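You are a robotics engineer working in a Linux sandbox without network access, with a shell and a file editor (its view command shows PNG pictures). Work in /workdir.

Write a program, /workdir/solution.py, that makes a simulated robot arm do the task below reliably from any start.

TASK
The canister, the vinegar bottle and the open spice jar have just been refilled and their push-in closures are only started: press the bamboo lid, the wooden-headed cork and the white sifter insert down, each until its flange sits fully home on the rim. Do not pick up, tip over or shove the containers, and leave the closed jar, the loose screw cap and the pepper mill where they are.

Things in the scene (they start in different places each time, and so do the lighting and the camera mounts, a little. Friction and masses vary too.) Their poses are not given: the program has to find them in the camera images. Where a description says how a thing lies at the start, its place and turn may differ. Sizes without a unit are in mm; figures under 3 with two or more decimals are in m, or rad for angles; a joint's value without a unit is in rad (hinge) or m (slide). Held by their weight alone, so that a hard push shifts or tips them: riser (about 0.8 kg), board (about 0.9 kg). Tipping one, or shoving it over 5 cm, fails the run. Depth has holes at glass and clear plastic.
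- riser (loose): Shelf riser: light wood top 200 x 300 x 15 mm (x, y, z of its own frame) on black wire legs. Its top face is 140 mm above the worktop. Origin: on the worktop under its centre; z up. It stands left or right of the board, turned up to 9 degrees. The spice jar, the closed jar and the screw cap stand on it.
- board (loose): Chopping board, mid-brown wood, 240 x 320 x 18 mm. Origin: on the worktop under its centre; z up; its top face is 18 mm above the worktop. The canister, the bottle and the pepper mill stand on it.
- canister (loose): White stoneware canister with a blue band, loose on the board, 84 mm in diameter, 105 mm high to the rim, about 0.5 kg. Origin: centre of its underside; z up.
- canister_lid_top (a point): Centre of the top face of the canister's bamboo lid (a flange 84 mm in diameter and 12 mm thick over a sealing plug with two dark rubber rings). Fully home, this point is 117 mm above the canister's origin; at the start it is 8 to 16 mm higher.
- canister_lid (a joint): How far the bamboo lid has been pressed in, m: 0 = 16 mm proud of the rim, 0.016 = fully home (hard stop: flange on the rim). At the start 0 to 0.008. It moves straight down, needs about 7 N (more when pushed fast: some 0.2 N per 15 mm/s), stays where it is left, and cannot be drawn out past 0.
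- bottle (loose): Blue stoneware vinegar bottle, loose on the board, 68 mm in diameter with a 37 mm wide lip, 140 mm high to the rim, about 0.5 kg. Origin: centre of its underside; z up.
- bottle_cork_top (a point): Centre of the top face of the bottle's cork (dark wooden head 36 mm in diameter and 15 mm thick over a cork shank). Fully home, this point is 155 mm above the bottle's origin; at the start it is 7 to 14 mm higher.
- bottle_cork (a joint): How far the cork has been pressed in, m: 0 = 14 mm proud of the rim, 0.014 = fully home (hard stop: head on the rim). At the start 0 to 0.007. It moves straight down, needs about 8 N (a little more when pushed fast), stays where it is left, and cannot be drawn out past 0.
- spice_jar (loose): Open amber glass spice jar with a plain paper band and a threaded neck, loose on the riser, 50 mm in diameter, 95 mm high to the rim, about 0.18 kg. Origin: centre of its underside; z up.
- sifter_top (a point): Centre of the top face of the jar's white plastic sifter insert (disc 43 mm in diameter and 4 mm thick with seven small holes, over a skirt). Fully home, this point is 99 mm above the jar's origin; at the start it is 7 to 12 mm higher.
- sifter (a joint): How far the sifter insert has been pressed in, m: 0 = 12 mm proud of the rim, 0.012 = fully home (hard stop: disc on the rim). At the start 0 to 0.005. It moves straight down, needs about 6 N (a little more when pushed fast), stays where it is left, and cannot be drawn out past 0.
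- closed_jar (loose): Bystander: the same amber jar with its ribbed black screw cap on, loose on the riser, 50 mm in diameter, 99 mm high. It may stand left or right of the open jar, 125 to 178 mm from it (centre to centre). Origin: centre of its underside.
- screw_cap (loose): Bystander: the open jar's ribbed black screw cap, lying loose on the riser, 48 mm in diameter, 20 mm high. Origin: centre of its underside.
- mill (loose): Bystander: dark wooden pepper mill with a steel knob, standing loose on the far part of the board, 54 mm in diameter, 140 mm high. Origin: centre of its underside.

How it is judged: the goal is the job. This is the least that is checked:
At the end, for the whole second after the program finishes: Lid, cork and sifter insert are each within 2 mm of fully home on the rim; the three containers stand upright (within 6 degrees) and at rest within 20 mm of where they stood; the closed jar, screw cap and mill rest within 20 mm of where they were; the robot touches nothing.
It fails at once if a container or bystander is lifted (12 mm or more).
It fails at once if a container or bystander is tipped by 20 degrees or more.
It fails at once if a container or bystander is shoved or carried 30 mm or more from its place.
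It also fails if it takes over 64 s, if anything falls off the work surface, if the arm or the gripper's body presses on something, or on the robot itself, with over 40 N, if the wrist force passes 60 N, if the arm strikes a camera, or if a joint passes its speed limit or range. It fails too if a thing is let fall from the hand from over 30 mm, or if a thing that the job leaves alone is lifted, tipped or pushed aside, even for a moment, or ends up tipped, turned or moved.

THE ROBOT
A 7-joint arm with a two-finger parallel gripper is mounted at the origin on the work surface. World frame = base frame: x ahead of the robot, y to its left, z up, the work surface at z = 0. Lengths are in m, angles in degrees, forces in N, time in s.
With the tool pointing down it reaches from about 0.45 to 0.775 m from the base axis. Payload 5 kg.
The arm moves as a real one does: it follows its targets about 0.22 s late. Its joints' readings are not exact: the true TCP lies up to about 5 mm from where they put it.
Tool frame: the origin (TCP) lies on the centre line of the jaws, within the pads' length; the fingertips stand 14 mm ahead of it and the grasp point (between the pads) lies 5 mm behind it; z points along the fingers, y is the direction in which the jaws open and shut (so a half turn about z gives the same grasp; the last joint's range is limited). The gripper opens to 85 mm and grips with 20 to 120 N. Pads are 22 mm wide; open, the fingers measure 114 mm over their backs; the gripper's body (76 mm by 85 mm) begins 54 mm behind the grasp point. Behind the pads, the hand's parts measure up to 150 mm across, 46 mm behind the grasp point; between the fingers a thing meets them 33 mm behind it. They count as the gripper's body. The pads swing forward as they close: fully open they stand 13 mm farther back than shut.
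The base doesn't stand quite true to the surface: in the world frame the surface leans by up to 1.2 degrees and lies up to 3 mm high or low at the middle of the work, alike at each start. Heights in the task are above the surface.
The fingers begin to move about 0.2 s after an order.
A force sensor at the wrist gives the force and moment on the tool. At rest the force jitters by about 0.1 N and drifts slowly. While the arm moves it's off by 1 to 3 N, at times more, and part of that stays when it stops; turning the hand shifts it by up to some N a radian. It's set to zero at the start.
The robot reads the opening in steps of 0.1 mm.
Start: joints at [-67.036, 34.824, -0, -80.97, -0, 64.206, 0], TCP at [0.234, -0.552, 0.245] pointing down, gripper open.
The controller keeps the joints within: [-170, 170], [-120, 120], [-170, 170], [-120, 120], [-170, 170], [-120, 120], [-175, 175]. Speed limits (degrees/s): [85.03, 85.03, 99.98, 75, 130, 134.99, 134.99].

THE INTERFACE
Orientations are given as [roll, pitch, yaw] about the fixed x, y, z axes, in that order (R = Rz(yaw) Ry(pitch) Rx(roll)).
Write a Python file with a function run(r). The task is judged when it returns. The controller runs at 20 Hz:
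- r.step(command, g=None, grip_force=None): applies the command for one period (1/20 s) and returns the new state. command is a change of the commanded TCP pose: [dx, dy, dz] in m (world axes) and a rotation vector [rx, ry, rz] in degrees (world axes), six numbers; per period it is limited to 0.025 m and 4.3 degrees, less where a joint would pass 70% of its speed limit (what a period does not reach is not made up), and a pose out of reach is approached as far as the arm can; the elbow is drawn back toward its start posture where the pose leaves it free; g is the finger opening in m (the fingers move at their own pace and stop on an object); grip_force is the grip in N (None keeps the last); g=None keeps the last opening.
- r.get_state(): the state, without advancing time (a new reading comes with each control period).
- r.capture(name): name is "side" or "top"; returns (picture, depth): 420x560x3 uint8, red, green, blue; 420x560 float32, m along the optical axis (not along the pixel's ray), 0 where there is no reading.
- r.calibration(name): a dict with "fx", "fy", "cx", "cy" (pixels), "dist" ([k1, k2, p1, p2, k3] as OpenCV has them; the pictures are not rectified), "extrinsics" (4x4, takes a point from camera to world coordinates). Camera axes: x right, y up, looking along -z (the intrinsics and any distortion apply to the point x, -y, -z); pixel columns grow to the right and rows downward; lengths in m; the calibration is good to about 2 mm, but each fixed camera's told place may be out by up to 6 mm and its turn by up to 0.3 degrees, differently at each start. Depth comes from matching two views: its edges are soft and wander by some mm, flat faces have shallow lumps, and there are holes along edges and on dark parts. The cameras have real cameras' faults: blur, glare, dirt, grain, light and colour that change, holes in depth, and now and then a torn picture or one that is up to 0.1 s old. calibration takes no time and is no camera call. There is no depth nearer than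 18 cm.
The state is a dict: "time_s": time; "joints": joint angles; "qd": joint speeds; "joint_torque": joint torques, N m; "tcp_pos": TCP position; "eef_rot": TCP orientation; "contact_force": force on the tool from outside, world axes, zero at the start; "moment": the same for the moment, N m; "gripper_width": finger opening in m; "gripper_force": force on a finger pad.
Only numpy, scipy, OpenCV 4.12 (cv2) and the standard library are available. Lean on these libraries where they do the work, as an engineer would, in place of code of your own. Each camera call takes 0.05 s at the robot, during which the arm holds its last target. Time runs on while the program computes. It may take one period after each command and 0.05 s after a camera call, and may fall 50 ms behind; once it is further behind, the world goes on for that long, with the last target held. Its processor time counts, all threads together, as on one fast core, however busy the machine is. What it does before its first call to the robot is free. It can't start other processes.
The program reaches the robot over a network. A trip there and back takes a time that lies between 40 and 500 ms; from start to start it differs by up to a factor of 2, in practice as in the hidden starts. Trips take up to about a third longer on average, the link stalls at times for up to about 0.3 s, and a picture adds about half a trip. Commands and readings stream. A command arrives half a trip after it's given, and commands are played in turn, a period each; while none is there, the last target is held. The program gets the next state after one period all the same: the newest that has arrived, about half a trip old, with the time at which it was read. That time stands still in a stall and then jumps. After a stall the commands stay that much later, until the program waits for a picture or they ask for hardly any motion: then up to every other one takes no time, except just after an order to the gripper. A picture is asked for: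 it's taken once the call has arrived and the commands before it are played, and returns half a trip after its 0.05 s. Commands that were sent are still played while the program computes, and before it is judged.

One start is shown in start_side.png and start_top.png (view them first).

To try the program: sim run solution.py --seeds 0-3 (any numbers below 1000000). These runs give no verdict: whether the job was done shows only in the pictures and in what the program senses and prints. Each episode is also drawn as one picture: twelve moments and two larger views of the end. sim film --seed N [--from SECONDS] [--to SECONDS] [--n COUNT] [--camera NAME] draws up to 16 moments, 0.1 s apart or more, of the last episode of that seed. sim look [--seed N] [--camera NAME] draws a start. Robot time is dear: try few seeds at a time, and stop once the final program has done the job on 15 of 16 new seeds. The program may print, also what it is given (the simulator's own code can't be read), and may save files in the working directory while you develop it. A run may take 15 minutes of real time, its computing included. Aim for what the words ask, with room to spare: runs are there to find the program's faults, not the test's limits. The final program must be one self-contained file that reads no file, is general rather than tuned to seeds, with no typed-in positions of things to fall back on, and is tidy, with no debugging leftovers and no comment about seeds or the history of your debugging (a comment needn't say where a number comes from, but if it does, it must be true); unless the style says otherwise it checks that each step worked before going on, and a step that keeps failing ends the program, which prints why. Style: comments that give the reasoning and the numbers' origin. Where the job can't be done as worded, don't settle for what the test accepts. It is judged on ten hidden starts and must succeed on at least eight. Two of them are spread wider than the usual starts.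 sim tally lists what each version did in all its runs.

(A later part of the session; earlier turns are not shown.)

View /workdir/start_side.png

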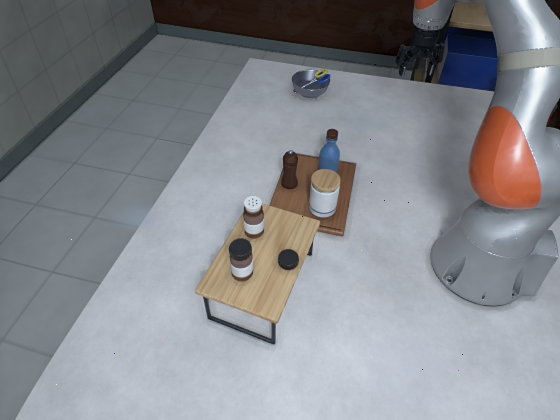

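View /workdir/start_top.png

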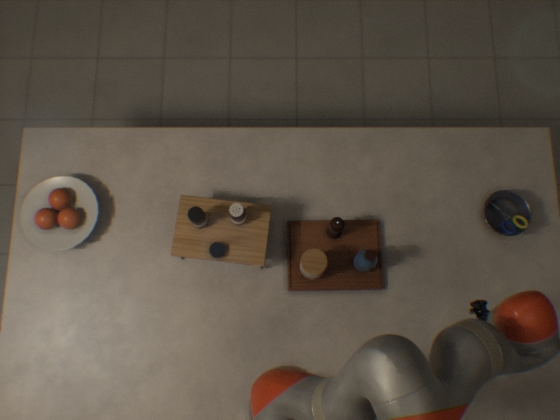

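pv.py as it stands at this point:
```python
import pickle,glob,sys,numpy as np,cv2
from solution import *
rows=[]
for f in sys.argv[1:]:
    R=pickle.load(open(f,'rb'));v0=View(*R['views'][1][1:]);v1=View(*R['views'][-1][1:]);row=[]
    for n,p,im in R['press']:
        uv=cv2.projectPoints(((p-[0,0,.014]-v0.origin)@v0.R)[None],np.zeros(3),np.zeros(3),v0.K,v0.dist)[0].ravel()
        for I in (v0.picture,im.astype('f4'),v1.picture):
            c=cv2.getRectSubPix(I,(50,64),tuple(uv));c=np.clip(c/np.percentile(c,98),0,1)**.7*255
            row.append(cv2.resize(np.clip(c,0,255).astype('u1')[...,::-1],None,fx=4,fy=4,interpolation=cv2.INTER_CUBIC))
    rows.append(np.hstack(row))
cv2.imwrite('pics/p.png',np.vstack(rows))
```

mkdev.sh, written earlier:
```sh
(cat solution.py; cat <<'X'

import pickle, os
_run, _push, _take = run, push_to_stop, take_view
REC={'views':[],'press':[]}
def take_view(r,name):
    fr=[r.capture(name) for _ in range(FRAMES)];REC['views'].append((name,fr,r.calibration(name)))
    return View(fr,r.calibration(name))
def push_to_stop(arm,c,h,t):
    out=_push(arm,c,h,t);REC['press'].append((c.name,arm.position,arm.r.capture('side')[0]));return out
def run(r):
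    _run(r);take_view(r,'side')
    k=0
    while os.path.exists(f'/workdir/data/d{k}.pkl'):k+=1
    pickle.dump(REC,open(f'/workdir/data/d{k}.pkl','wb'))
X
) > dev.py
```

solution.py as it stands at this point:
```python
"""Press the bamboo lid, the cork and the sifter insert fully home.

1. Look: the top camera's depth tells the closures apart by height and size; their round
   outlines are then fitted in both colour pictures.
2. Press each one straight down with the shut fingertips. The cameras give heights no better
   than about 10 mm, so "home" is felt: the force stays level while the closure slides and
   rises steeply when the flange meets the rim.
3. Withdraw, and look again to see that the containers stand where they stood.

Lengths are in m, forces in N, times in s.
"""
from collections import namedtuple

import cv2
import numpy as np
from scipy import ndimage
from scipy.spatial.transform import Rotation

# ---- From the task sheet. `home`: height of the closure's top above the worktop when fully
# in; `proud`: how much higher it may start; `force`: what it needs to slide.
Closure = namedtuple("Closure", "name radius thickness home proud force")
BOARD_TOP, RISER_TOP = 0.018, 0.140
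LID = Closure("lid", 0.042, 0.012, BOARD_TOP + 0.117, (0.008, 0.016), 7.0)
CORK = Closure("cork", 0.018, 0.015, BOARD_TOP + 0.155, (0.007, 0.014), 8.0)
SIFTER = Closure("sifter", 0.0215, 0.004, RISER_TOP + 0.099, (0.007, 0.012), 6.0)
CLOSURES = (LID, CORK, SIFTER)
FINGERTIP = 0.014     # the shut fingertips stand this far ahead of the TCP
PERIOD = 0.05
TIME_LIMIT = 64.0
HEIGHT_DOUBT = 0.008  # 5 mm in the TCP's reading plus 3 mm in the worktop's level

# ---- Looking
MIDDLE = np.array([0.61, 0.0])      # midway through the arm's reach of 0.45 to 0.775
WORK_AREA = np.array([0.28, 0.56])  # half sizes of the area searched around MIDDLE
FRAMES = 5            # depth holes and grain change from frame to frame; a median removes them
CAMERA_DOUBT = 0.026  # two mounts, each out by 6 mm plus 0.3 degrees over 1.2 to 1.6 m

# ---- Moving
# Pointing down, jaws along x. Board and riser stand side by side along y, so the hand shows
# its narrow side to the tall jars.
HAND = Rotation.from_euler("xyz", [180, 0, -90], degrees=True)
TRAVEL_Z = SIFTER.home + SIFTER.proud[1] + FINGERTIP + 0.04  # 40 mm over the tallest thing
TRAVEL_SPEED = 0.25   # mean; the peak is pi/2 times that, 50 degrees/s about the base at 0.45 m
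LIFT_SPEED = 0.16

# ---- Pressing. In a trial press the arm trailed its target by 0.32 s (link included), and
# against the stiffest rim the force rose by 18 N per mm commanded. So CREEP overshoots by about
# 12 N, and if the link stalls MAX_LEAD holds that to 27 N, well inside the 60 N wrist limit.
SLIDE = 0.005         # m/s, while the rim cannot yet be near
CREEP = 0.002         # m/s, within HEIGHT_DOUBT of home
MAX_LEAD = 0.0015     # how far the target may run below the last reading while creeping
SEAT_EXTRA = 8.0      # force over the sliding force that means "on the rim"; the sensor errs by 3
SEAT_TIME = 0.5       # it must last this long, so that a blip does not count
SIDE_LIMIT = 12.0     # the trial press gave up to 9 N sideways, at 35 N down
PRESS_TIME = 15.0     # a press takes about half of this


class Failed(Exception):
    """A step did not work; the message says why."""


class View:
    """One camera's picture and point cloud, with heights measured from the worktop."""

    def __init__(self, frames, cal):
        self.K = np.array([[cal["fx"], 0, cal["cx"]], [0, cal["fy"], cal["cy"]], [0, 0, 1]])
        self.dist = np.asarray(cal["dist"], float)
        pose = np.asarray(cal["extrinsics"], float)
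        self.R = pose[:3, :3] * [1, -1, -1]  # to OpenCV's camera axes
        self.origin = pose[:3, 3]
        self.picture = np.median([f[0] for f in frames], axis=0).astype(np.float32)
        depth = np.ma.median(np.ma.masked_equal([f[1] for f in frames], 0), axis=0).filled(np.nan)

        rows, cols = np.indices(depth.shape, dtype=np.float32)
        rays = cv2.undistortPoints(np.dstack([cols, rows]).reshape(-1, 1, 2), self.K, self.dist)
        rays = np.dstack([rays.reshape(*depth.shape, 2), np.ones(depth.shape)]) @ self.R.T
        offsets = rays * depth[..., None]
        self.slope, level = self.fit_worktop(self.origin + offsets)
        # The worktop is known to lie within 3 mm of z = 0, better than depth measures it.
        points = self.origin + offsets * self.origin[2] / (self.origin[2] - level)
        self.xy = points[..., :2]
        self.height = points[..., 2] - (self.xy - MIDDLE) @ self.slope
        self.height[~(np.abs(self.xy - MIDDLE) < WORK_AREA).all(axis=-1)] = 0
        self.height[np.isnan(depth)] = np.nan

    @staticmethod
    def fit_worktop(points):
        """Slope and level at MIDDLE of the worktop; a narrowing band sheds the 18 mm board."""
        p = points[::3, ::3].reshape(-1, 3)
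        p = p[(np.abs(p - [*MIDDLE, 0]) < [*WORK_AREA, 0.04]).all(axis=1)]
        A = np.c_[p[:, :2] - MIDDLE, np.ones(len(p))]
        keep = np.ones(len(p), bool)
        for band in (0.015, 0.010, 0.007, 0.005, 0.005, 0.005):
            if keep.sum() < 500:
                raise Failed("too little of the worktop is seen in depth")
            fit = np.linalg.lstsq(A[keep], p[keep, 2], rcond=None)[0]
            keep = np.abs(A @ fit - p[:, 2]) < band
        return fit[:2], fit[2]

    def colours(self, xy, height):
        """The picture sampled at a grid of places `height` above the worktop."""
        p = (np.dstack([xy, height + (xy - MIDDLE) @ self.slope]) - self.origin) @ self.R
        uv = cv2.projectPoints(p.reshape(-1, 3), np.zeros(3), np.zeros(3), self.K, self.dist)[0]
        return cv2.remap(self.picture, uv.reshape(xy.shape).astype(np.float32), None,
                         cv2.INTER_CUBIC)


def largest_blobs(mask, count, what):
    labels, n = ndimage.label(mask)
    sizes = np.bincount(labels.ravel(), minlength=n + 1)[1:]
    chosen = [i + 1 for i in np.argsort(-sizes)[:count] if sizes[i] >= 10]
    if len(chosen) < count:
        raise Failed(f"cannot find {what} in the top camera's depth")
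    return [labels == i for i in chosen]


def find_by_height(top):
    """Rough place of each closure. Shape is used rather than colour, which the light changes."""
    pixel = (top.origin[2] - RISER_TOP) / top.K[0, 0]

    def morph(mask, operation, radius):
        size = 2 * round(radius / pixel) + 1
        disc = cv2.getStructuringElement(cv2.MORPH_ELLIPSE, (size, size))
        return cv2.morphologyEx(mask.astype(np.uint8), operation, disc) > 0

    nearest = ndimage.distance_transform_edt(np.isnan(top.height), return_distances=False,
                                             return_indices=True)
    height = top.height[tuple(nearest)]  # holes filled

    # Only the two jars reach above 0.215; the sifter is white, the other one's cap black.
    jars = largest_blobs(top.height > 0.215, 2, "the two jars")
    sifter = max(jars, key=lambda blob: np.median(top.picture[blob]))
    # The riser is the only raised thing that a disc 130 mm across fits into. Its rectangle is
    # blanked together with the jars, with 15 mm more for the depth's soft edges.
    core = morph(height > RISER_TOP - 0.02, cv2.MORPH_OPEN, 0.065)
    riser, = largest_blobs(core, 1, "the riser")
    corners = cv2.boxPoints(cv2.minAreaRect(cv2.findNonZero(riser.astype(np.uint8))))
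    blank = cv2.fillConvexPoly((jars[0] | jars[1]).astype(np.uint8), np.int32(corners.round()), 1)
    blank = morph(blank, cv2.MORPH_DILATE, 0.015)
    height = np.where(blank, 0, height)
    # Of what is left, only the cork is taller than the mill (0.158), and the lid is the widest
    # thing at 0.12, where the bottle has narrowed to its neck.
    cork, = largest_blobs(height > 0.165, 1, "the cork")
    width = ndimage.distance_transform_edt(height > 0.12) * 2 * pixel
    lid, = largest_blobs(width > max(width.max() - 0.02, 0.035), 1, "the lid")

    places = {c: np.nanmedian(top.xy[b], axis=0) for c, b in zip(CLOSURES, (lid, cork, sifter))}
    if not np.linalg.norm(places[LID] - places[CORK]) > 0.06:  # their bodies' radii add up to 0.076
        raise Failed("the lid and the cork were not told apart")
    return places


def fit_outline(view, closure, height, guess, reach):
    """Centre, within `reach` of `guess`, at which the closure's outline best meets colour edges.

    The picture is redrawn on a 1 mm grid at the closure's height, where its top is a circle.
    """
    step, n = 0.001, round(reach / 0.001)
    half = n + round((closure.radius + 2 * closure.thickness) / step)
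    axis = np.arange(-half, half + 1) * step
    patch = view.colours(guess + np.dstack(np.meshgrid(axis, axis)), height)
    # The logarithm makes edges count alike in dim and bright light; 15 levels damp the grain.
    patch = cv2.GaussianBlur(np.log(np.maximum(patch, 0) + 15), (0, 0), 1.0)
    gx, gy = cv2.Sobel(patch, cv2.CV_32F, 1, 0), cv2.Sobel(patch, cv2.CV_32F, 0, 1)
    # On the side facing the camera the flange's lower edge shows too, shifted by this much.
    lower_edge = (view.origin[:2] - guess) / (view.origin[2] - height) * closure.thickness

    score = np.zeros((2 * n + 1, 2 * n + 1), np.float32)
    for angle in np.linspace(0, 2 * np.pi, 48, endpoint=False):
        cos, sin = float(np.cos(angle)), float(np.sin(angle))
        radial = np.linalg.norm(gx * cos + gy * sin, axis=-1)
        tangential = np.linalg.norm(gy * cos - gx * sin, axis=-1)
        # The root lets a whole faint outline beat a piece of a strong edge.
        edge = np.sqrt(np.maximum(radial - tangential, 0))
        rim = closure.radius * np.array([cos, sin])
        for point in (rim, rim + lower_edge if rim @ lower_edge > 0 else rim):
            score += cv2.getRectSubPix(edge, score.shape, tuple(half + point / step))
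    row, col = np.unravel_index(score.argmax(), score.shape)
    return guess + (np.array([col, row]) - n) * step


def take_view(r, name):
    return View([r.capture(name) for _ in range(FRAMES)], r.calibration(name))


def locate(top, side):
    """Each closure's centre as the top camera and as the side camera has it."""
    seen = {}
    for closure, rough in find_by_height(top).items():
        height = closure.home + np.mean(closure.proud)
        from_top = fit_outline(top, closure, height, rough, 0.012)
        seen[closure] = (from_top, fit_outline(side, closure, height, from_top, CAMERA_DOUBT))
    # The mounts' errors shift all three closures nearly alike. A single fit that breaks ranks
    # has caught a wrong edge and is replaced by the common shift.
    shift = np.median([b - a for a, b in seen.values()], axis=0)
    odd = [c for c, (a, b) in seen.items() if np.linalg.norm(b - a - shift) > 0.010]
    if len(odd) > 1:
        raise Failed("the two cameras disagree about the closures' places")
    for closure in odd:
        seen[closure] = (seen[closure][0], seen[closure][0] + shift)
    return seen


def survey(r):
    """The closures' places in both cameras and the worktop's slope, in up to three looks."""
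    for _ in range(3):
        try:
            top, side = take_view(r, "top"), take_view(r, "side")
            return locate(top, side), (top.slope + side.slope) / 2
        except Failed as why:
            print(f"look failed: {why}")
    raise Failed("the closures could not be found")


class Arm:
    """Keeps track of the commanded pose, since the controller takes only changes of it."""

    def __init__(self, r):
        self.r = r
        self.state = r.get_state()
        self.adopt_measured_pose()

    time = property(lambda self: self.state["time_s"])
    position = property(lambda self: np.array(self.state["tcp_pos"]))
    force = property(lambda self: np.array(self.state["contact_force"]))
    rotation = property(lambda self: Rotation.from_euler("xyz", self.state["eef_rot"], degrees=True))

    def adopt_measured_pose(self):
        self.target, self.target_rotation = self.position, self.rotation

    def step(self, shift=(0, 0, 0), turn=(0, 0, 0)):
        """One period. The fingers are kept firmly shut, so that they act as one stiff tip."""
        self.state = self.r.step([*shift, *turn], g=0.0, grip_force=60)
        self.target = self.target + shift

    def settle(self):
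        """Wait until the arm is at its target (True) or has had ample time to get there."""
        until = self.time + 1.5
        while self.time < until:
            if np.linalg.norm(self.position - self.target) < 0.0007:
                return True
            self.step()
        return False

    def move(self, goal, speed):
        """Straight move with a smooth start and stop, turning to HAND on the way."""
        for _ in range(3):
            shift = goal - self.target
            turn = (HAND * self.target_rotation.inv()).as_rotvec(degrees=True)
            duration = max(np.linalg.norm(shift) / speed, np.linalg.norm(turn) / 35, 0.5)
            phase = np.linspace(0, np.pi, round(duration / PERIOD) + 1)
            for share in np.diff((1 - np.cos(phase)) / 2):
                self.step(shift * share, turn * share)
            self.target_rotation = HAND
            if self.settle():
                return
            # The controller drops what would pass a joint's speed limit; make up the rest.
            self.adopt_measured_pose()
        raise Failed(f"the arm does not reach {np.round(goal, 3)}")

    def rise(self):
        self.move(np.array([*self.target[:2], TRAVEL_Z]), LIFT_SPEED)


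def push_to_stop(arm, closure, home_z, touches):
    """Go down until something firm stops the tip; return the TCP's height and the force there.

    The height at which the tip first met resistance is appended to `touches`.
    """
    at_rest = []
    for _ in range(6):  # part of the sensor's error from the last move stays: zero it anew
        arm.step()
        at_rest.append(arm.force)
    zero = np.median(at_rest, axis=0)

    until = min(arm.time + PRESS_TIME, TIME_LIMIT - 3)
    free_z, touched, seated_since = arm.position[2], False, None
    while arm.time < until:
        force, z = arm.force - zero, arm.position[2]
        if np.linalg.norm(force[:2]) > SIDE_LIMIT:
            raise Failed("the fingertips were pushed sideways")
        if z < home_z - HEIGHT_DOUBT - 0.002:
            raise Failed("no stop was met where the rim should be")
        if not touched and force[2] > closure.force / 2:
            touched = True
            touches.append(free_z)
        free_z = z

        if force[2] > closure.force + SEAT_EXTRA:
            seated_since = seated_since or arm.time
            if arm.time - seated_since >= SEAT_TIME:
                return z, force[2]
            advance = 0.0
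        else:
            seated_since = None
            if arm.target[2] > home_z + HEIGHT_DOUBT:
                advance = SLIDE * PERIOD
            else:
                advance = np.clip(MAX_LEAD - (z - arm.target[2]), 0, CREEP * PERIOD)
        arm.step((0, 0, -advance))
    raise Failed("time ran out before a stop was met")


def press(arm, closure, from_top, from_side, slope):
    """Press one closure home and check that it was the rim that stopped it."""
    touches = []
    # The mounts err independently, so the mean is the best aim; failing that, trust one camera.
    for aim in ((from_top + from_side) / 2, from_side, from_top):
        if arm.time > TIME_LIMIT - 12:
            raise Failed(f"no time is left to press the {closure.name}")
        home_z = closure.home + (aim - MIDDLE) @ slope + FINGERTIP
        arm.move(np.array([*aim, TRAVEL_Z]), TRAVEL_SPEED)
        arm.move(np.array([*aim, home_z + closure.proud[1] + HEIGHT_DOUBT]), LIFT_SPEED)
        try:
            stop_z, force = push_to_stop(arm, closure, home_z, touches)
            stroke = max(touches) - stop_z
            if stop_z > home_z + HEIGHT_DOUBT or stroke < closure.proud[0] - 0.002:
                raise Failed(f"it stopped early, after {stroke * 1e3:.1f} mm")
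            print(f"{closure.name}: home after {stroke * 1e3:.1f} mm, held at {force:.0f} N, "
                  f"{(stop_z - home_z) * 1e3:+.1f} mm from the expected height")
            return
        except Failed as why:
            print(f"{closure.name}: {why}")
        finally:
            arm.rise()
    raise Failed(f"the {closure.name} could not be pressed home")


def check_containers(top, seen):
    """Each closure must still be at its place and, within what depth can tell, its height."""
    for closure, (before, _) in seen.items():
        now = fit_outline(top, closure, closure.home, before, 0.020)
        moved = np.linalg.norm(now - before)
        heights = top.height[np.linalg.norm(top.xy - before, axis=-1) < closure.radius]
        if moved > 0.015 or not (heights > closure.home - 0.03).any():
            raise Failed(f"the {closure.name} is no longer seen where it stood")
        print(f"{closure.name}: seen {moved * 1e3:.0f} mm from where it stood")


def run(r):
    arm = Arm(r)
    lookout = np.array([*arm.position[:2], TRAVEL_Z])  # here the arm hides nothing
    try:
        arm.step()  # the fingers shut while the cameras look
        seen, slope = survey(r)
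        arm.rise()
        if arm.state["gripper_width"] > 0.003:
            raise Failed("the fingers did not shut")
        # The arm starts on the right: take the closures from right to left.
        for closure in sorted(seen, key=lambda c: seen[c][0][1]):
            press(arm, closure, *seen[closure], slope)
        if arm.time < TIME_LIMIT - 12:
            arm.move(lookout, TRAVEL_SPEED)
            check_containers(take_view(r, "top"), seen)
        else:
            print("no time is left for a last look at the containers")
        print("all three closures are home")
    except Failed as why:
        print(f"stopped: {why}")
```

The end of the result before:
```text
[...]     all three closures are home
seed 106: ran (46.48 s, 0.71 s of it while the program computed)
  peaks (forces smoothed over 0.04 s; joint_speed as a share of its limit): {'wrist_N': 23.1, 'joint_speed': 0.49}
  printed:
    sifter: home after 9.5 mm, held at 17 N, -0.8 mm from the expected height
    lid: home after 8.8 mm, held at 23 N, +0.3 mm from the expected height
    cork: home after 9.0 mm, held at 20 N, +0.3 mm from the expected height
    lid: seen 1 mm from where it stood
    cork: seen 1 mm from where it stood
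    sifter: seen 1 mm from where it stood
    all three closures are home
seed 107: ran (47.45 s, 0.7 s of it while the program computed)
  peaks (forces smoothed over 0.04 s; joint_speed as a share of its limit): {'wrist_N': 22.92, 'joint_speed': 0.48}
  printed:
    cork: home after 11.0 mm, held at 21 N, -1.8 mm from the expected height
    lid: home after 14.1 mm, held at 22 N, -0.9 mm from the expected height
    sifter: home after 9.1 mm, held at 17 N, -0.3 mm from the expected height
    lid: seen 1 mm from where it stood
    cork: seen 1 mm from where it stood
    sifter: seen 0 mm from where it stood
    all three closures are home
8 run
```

```bash
cd /workdir; sim run solution.py --seeds 108-115; sim tally; cp $(ls -t pics/film_*_107.png | head -1) pics/last.png
```

View /workdir/pics/last.png

```text
seed 108: ran (46.21 s, 0.7 s of it while the program computed)
  peaks (forces smoothed over 0.04 s; joint_speed as a share of its limit): {'wrist_N': 26.37, 'joint_speed': 0.58}
  printed:
    cork: home after 12.6 mm, held at 22 N, -0.8 mm from the expected height
    lid: home after 15.0 mm, held at 25 N, -0.9 mm from the expected height
    sifter: home after 9.1 mm, held at 17 N, -0.4 mm from the expected height
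    lid: seen 0 mm from where it stood
    cork: seen 1 mm from where it stood
    sifter: seen 1 mm from where it stood
    all three closures are home
seed 109: ran (46.67 s, 0.69 s of it while the program computed)
  peaks (forces smoothed over 0.04 s; joint_speed as a share of its limit): {'wrist_N': 23.14, 'joint_speed': 0.45}
  printed:
    sifter: home after 13.9 mm, held at 18 N, -0.8 mm from the expected height
    cork: home after 11.6 mm, held at 22 N, -0.1 mm from the expected height
    lid: home after 14.6 mm, held at 22 N, +0.4 mm from the expected height
    lid: seen 0 mm from where it stood
    cork: seen 0 mm from where it stood
    sifter: seen 0 mm from where it stood
    all three closures are home
seed 110: ran (46.04 s, 0.73 s of it while the program computed)
  peaks (forces smoothed over 0.04 s; joint_speed as a share of its limit): {'wrist_N': 22.93, 'joint_speed': 0.53}
  printed:
    sifter: home after 12.1 mm, held at 17 N, -1.8 mm from the expected height
    cork: home after 12.3 mm, held at 21 N, +0.9 mm from the expected height
    lid: home after 14.3 mm, held at 22 N, +1.9 mm from the expected height
    lid: seen 1 mm from where it stood
    cork: seen 2 mm from where it stood
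    sifter: seen 0 mm from where it stood
    all three closures are home
seed 111: ran (46.52 s, 0.62 s of it while the program computed)
  peaks (forces smoothed over 0.04 s; joint_speed as a share of its limit): {'wrist_N': 22.61, 'joint_speed': 0.52}
  printed:
    lid: home after 16.0 mm, held at 22 N, -0.1 mm from the expected height
    cork: home after 14.1 mm, held at 22 N, -0.5 mm from the expected height
    sifter: home after 13.3 mm, held at 17 N, -0.4 mm from the expected height
    stopped: the lid is no longer seen where it stood
seed 112: ran (50.3 s, 0.72 s of it while the program computed)
  peaks (forces smoothed over 0.04 s; joint_speed as a share of its limit): {'wrist_N': 24.91, 'joint_speed': 0.62}
  printed:
    cork: home after 13.3 mm, held at 21 N, +0.2 mm from the expected height
    lid: home after 11.1 mm, held at 24 N, +0.2 mm from the expected height
    sifter: home after 13.4 mm, held at 17 N, -0.9 mm from the expected height
    lid: seen 0 mm from where it stood
    cork: seen 2 mm from where it stood
    sifter: seen 0 mm from where it stood
    all three closures are home
seed 113: ran (47.82 s, 0.74 s of it while the program computed)
  peaks (forces smoothed over 0.04 s; joint_speed as a share of its limit): {'wrist_N': 25.15, 'joint_speed': 0.48}
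  printed:
    lid: home after 13.8 mm, held at 24 N, -0.5 mm from the expected height
    cork: home after 8.2 mm, held at 22 N, -0.6 mm from the expected height
    sifter: home after 9.9 mm, held at 17 N, -0.6 mm from the expected height
    lid: seen 1 mm from where it stood
    cork: seen 4 mm from where it stood
    sifter: seen 1 mm from where it stood
    all three closures are home
seed 114: ran (50.06 s, 0.73 s of it while the program computed)
  peaks (forces smoothed over 0.04 s; joint_speed as a share of its limit): {'wrist_N': 25.76, 'joint_speed': 0.58}
  printed:
    sifter: home after 13.7 mm, held at 17 N, -0.7 mm from the expected height
    lid: home after 16.3 mm, held at 25 N, -0.8 mm from the expected height
    cork: home after 11.9 mm, held at 22 N, -0.9 mm from the expected height
    lid: seen 0 mm from where it stood
    cork: seen 1 mm from where it stood
    sifter: seen 0 mm from where it stood
    all three closures are home
seed 115: ran (45.78 s, 0.68 s of it while the program computed)
  peaks (forces smoothed over 0.04 s; joint_speed as a share of its limit): {'wrist_N': 24.36, 'joint_speed': 0.54}
  printed:
    sifter: home after 12.5 mm, held at 17 N, -1.4 mm from the expected height
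    lid: home after 14.1 mm, held at 24 N, +0.3 mm from the expected height
    cork: home after 14.8 mm, held at 21 N, +0.9 mm from the expected height
    lid: seen 2 mm from where it stood
    cork: seen 1 mm from where it stood
    sifter: seen 1 mm from where it stood
    all three closures are home
seed 108 drawn, picture: /workdir/pics/film_33_108.png
seed 109 drawn, picture: /workdir/pics/film_33_109.png
seed 110 drawn, picture: /workdir/pics/film_33_110.png
seed 111 drawn, picture: /workdir/pics/film_33_111.png
seed 112 drawn, picture: /workdir/pics/film_33_112.png
seed 113 drawn, picture: /workdir/pics/film_33_113.png
seed 114 drawn, picture: /workdir/pics/film_33_114.png
seed 115 drawn, picture: /workdir/pics/film_33_115.png
8 run
version 1, grab.py: 12 runs, on seeds 0-11; peak wrist force 0 N, highest fall 0 mm, largest shift of a thing to be left alone 0 mm
version 2, exp.py: 1 runs, on seeds 11; peak wrist force 36 N, highest fall 0 mm, largest shift of a thing to be left alone 0 mm
version 3, dev.py: 4 runs, on seeds 6-9; peak wrist force 24 N, highest fall 0 mm, largest shift of a thing to be left alone 0 mm
version 4, solution.py as it stands: 16 runs, on seeds 100-115; peak wrist force 26 N, highest fall 0 mm, largest shift of a thing to be left alone 0 mm
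```

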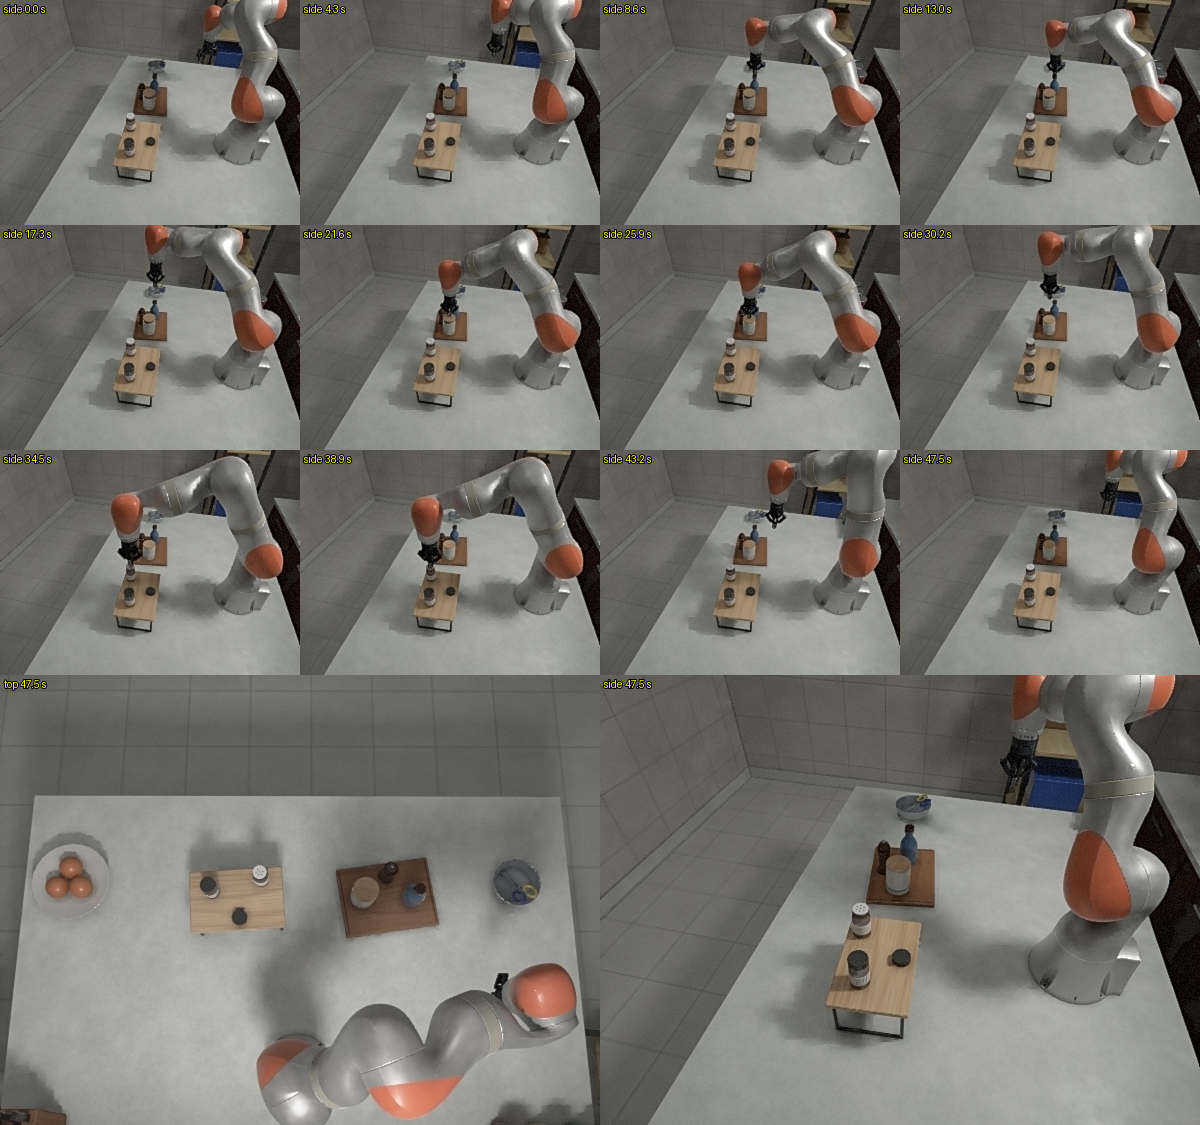

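View /workdir/pics/film_33_111.png

```bash
cd /workdir; sh mkdev.sh; sim run dev.py --seeds 111; python3 pv.py data/d3.pkl; cat > c.py <<'E'
import pickle
from solution import *
R=pickle.load(open('data/d3.pkl','rb'));V=[View(*v[1:]) for v in R['views']]
print(find_by_height(V[0]));S=locate(V[0],V[1]);row=[]
for c,(a,b) in S.items():
    print(c.name,a,b,fit_outline(V[2],c,c.home,a,.02),fit_outline(V[3],c,c.home,b,.02))
ax=np.arange(-80,81)*.001;g=S[LID][0]+np.dstack(np.meshgrid(ax,ax))
for v,h in zip(V,(.147,.147,.135,.135)):
    im=cv2.resize(np.clip(v.colours(g,h),0,255).astype('u1')[...,::-1],None,fx=2.5,fy=2.5);cv2.circle(im,(201,201),105,(0,255,0));row.append(im)
p=cv2.imread('pics/p.png');r=np.hstack(row);r=np.pad(r,((0,0),(0,p.shape[1]-r.shape[1]),(0,0)));cv2.imwrite('pics/p.png',np.vstack([p,r]))
E
python3 c.py
```

View /workdir/pics/p.png

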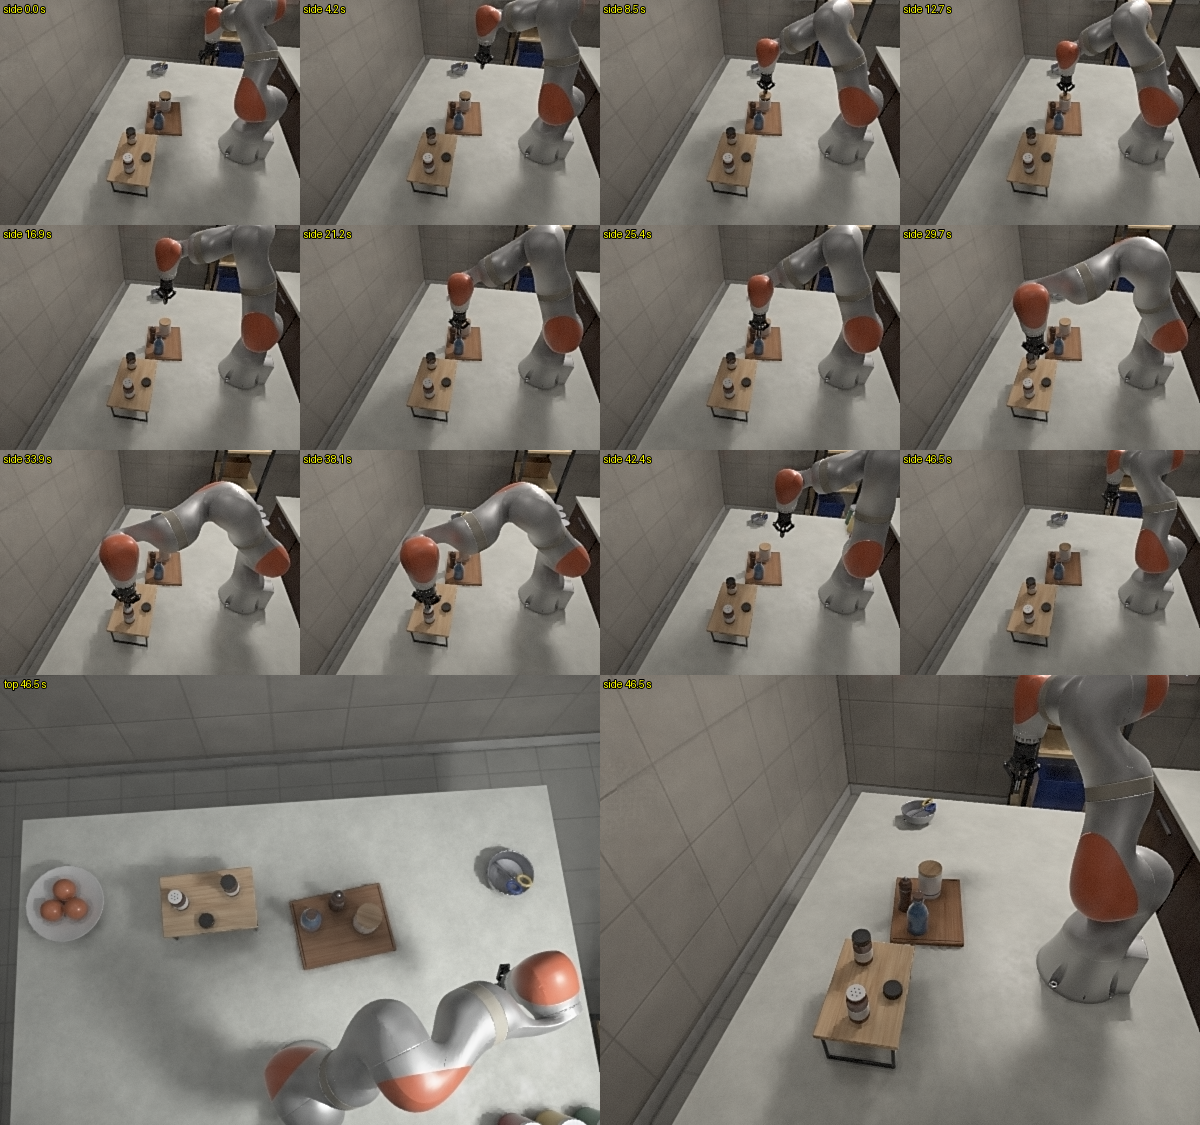

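```text
seed 111: ran (47.88 s, 0.79 s of it while the program computed)
  peaks (forces smoothed over 0.04 s; joint_speed as a share of its limit): {'wrist_N': 23.4, 'joint_speed': 0.52}
  printed:
    lid: home after 16.1 mm, held at 23 N, -0.2 mm from the expected height
    cork: home after 14.1 mm, held at 22 N, -0.5 mm from the expected height
    sifter: home after 13.2 mm, held at 17 N, -0.3 mm from the expected height
    stopped: the lid is no longer seen where it stood
seed 111 drawn, picture: /workdir/pics/film_34_111.png
1 run
{Closure(name='lid', radius=0.042, thickness=0.012, home=0.135, proud=(0.008, 0.016), force=7.0): array([ 0.49258967, -0.24029452]), Closure(name='cork', radius=0.018, thickness=0.015, home=0.173, proud=(0.007, 0.014), force=8.0): array([ 0.50070933, -0.0615017 ]), Closure(name='sifter', radius=0.0215, thickness=0.004, home=0.23900000000000002, proud=(0.007, 0.012), force=6.0): array([0.57942312, 0.34818361])}
lid [ 0.49458967 -0.24629452] [ 0.49758967 -0.24429452] [ 0.47858967 -0.23129452] [ 0.49758967 -0.24029452]
cork [ 0.50670933 -0.0595017 ] [ 0.51270933 -0.0555017 ] [ 0.50970933 -0.0575017 ] [ 0.51370933 -0.0535017 ]
sifter [0.57842312 0.34718361] [0.58042312 0.34918361] [0.57842312 0.34718361] [0.57942312 0.35118361]
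```

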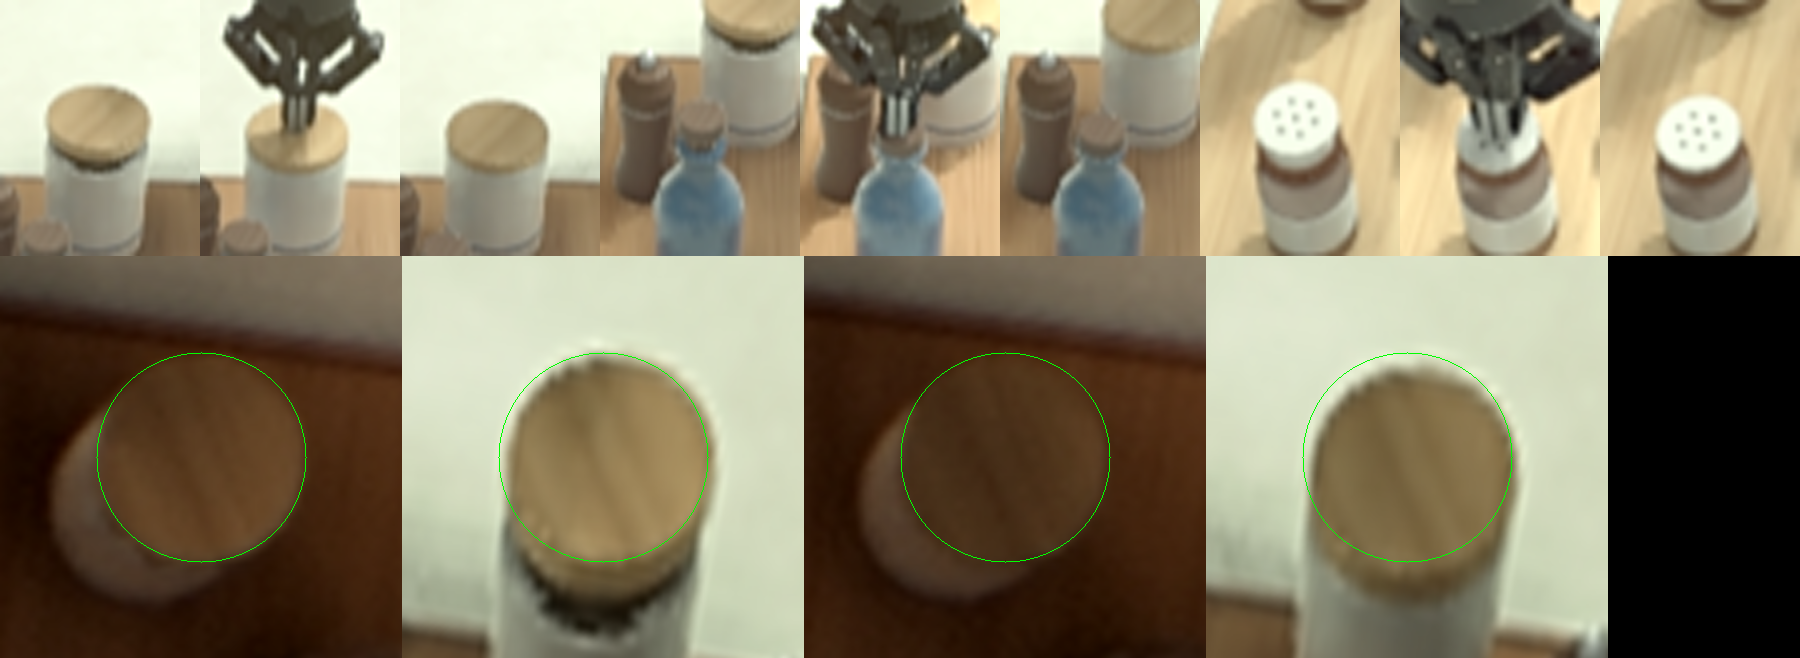

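```bash
cd /workdir; python3 - <<'E'
s=open('solution.py').read()
a=s.index("def check_containers");b=s.index("def run(r)")
s=s[:a]+'''def check_containers(top, side, seen):
    """Each closure must still be at its place and, within what depth can tell, its height."""
    for closure, places in seen.items():
        # A real shift shows in both cameras; in poor light one alone may catch a wrong edge.
        moved = min(np.linalg.norm(fit_outline(view, closure, closure.home, before, 0.020) - before)
                    for view, before in zip((top, side), places))
        heights = top.height[np.linalg.norm(top.xy - places[0], axis=-1) < closure.radius]
        if moved > 0.010 or not (heights > closure.home - 0.03).any():
            raise Failed(f"the {closure.name} is no longer seen where it stood")
        print(f"{closure.name}: seen {moved * 1e3:.0f} mm from where it stood")


'''+s[b:]
s=s.replace('''        if arm.time < TIME_LIMIT - 12:
            arm.move(lookout''','''        if arm.time < TIME_LIMIT - 15:  # the way back, and the pictures on the slowest link
            arm.move(lookout''').replace('check_containers(take_view(r, "top"), seen)','check_containers(take_view(r, "top"), take_view(r, "side"), seen)')
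s=s.replace('''        if arm.time > TIME_LIMIT - 12:
''','''        if arm.time > TIME_LIMIT - 12:  # approach, press and withdrawal take about this long
''')
open('solution.py','w').write(s)
E
python3 - <<'E' && sim run solution.py --seeds 200-207 | grep -v -e drawn -e printed
import pickle
from solution import *
for k in range(4):
    V=[View(*v[1:]) for v in pickle.load(open(f'data/d{k}.pkl','rb'))['views']]
    S=locate(V[0],V[1]);check_containers(V[2],V[3],S)
    try: check_containers(V[2],V[3],{c:(a+[.015,0],b+[.015,0]) for c,(a,b) in S.items()});print('MISSED')
    except Failed as e: print('  faked 15 mm shift ->',e)
E
```

```text
lid: seen 0 mm from where it stood
cork: seen 1 mm from where it stood
sifter: seen 1 mm from where it stood
  faked 15 mm shift -> the lid is no longer seen where it stood
lid: seen 1 mm from where it stood
cork: seen 0 mm from where it stood
sifter: seen 0 mm from where it stood
  faked 15 mm shift -> the lid is no longer seen where it stood
lid: seen 1 mm from where it stood
cork: seen 1 mm from where it stood
sifter: seen 0 mm from where it stood
  faked 15 mm shift -> the lid is no longer seen where it stood
lid: seen 4 mm from where it stood
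cork: seen 2 mm from where it stood
sifter: seen 0 mm from where it stood
  faked 15 mm shift -> the lid is no longer seen where it stood
seed 200: ran (47.1 s, 0.97 s of it while the program computed)
  peaks (forces smoothed over 0.04 s; joint_speed as a share of its limit): {'wrist_N': 23.18, 'joint_speed': 0.44}
    cork: home after 10.1 mm, held at 21 N, -0.4 mm from the expected height
    lid: home after 10.8 mm, held at 22 N, -0.1 mm from the expected height
    sifter: home after 11.5 mm, held at 17 N, -0.4 mm from the expected height
    lid: seen 0 mm from where it stood
    cork: seen 0 mm from where it stood
    sifter: seen 0 mm from where it stood
    all three closures are home
seed 201: ran (48.24 s, 0.91 s of it while the program computed)
  peaks (forces smoothed over 0.04 s; joint_speed as a share of its limit): {'wrist_N': 23.81, 'joint_speed': 0.48}
    cork: home after 12.5 mm, held at 20 N, +0.2 mm from the expected height
    lid: home after 13.1 mm, held at 23 N, +0.1 mm from the expected height
    sifter: home after 10.1 mm, held at 17 N, -0.9 mm from the expected height
    lid: seen 0 mm from where it stood
    cork: seen 0 mm from where it stood
    sifter: seen 0 mm from where it stood
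    all three closures are home
seed 202: ran (48.04 s, 0.84 s of it while the program computed)
  peaks (forces smoothed over 0.04 s; joint_speed as a share of its limit): {'wrist_N': 24.12, 'joint_speed': 0.6}
    lid: home after 8.9 mm, held at 23 N, +0.8 mm from the expected height
    cork: home after 11.3 mm, held at 21 N, +0.2 mm from the expected height
    sifter: home after 10.4 mm, held at 17 N, -1.0 mm from the expected height
    lid: seen 1 mm from where it stood
    cork: seen 1 mm from where it stood
    sifter: seen 1 mm from where it stood
    all three closures are home
seed 203: ran (49.85 s, 0.98 s of it while the program computed)
  peaks (forces smoothed over 0.04 s; joint_speed as a share of its limit): {'wrist_N': 25.14, 'joint_speed': 0.69}
    cork: home after 12.4 mm, held at 21 N, +0.3 mm from the expected height
    lid: home after 11.6 mm, held at 24 N, -0.1 mm from the expected height
    sifter: home after 12.7 mm, held at 17 N, -1.4 mm from the expected height
    lid: seen 2 mm from where it stood
    cork: seen 0 mm from where it stood
    sifter: seen 0 mm from where it stood
    all three closures are home
seed 204: ran (47.34 s, 0.97 s of it while the program computed)
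  peaks (forces smoothed over 0.04 s; joint_speed as a share of its limit): {'wrist_N': 24.87, 'joint_speed': 0.59}
    cork: home after 10.7 mm, held at 21 N, +0.1 mm from the expected height
    lid: home after 8.9 mm, held at 24 N, -0.1 mm from the expected height
    sifter: home after 10.7 mm, held at 17 N, -0.7 mm from the expected height
    lid: seen 1 mm from where it stood
    cork: seen 0 mm from where it stood
    sifter: seen 0 mm from where it stood
    all three closures are home
seed 205: ran (48.58 s, 0.92 s of it while the program computed)
  peaks (forces smoothed over 0.04 s; joint_speed as a share of its limit): {'wrist_N': 23.94, 'joint_speed': 0.48}
    cork: home after 10.5 mm, held at 21 N, +0.4 mm from the expected height
    lid: home after 11.1 mm, held at 23 N, +0.5 mm from the expected height
    sifter: home after 11.8 mm, held at 18 N, -1.0 mm from the expected height
    lid: seen 0 mm from where it stood
    cork: seen 0 mm from where it stood
    sifter: seen 0 mm from where it stood
    all three closures are home
seed 206: ran (49.08 s, 0.79 s of it while the program computed)
  peaks (forces smoothed over 0.04 s; joint_speed as a share of its limit): {'wrist_N': 25.34, 'joint_speed': 0.47}
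    cork: home after 13.9 mm, held at 22 N, -0.9 mm from the expected height
    lid: home after 13.0 mm, held at 24 N, -0.7 mm from the expected height
    sifter: home after 12.3 mm, held at 17 N, -0.3 mm from the expected height
    lid: seen 1 mm from where it stood
    cork: seen 1 mm from where it stood
    sifter: seen 0 mm from where it stood
    all three closures are home
seed 207: ran (48.75 s, 0.88 s of it while the program computed)
  peaks (forces smoothed over 0.04 s; joint_speed as a share of its limit): {'wrist_N': 25.18, 'joint_speed': 0.49}
    lid: home after 9.8 mm, held at 24 N, -0.7 mm from the expected height
    cork: home after 8.8 mm, held at 22 N, -0.8 mm from the expected height
    sifter: home after 10.5 mm, held at 18 N, -0.4 mm from the expected height
    lid: seen 1 mm from where it stood
    cork: seen 0 mm from where it stood
    sifter: seen 0 mm from where it stood
    all three closures are home
8 run
```

```bash
cd /workdir; sim run solution.py --seeds 208-215 | grep -v -e drawn -e printed; sim tally; rm -rf data dev.py exp.py per.py grab.py mkdev.sh t.py m.py c.py v.py v2.py pv.py __pycache__; ls
```

```text
seed 208: ran (50.31 s, 0.81 s of it while the program computed)
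  peaks (forces smoothed over 0.04 s; joint_speed as a share of its limit): {'wrist_N': 24.43, 'joint_speed': 0.69}
    lid: home after 11.3 mm, held at 24 N, +0.2 mm from the expected height
    cork: home after 10.7 mm, held at 22 N, -0.4 mm from the expected height
    sifter: home after 13.1 mm, held at 17 N, -0.8 mm from the expected height
    lid: seen 1 mm from where it stood
    cork: seen 1 mm from where it stood
    sifter: seen 0 mm from where it stood
    all three closures are home
seed 209: ran (47.04 s, 0.88 s of it while the program computed)
  peaks (forces smoothed over 0.04 s; joint_speed as a share of its limit): {'wrist_N': 22.79, 'joint_speed': 0.47}
    sifter: home after 10.5 mm, held at 18 N, -1.4 mm from the expected height
    lid: home after 14.5 mm, held at 22 N, +0.5 mm from the expected height
    cork: home after 10.1 mm, held at 21 N, +0.5 mm from the expected height
    lid: seen 0 mm from where it stood
    cork: seen 0 mm from where it stood
    sifter: seen 1 mm from where it stood
    all three closures are home
seed 210: ran (47.33 s, 0.82 s of it while the program computed)
  peaks (forces smoothed over 0.04 s; joint_speed as a share of its limit): {'wrist_N': 23.65, 'joint_speed': 0.45}
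    sifter: home after 9.7 mm, held at 17 N, -1.2 mm from the expected height
    lid: home after 16.0 mm, held at 23 N, +0.2 mm from the expected height
    cork: home after 11.8 mm, held at 21 N, +0.2 mm from the expected height
    lid: seen 1 mm from where it stood
    cork: seen 0 mm from where it stood
    sifter: seen 0 mm from where it stood
    all three closures are home
seed 211: ran (48.48 s, 0.92 s of it while the program computed)
  peaks (forces smoothed over 0.04 s; joint_speed as a share of its limit): {'wrist_N': 25.72, 'joint_speed': 0.69}
    lid: home after 10.6 mm, held at 25 N, -0.5 mm from the expected height
    cork: home after 8.3 mm, held at 21 N, -0.9 mm from the expected height
    sifter: home after 11.7 mm, held at 17 N, -0.5 mm from the expected height
    lid: seen 1 mm from where it stood
    cork: seen 1 mm from where it stood
    sifter: seen 1 mm from where it stood
    all three closures are home
seed 212: ran (49.08 s, 0.9 s of it while the program computed)
  peaks (forces smoothed over 0.04 s; joint_speed as a share of its limit): {'wrist_N': 25.05, 'joint_speed': 0.48}
    sifter: home after 12.1 mm, held at 18 N, -0.9 mm from the expected height
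    cork: home after 12.6 mm, held at 23 N, -1.1 mm from the expected height
    lid: home after 15.3 mm, held at 24 N, -0.6 mm from the expected height
    lid: seen 1 mm from where it stood
    cork: seen 1 mm from where it stood
    sifter: seen 0 mm from where it stood
    all three closures are home
seed 213: ran (47.05 s, 0.99 s of it while the program computed)
  peaks (forces smoothed over 0.04 s; joint_speed as a share of its limit): {'wrist_N': 22.08, 'joint_speed': 0.45}
    sifter: home after 12.1 mm, held at 17 N, -0.9 mm from the expected height
    cork: home after 9.7 mm, held at 21 N, -0.5 mm from the expected height
    lid: home after 12.4 mm, held at 21 N, -0.2 mm from the expected height
    lid: seen 0 mm from where it stood
    cork: seen 1 mm from where it stood
    sifter: seen 1 mm from where it stood
    all three closures are home
seed 214: ran (46.41 s, 0.82 s of it while the program computed)
  peaks (forces smoothed over 0.04 s; joint_speed as a share of its limit): {'wrist_N': 23.78, 'joint_speed': 0.46}
    cork: home after 15.0 mm, held at 22 N, +0.0 mm from the expected height
    lid: home after 9.3 mm, held at 23 N, +0.1 mm from the expected height
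    sifter: home after 11.3 mm, held at 17 N, -0.8 mm from the expected height
    lid: seen 1 mm from where it stood
    cork: seen 0 mm from where it stood
    sifter: seen 0 mm from where it stood
    all three closures are home
seed 215: ran (47.06 s, 0.88 s of it while the program computed)
  peaks (forces smoothed over 0.04 s; joint_speed as a share of its limit): {'wrist_N': 24.07, 'joint_speed': 0.46}
    cork: home after 9.8 mm, held at 21 N, +0.6 mm from the expected height
    lid: home after 15.3 mm, held at 23 N, +0.6 mm from the expected height
    sifter: home after 12.9 mm, held at 17 N, -1.0 mm from the expected height
    lid: seen 0 mm from where it stood
    cork: seen 1 mm from where it stood
    sifter: seen 1 mm from where it stood
    all three closures are home
8 run
version 1, grab.py: 12 runs, on seeds 0-11; peak wrist force 0 N, highest fall 0 mm, largest shift of a thing to be left alone 0 mm
version 2, exp.py: 1 runs, on seeds 11; peak wrist force 36 N, highest fall 0 mm, largest shift of a thing to be left alone 0 mm
version 3, dev.py: 4 runs, on seeds 6-9; peak wrist force 24 N, highest fall 0 mm, largest shift of a thing to be left alone 0 mm
version 4, solution.py: 16 runs, on seeds 100-115; peak wrist force 26 N, highest fall 0 mm, largest shift of a thing to be left alone 0 mm
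version 5, dev.py: 1 runs, on seeds 111; peak wrist force 23 N, highest fall 0 mm, largest shift of a thing to be left alone 0 mm
version 6, solution.py as it stands: 16 runs, on seeds 200-215; peak wrist force 26 N, highest fall 0 mm, largest shift of a thing to be left alone 0 mm
pics
solution.py
start_side.png
start_top.png
```

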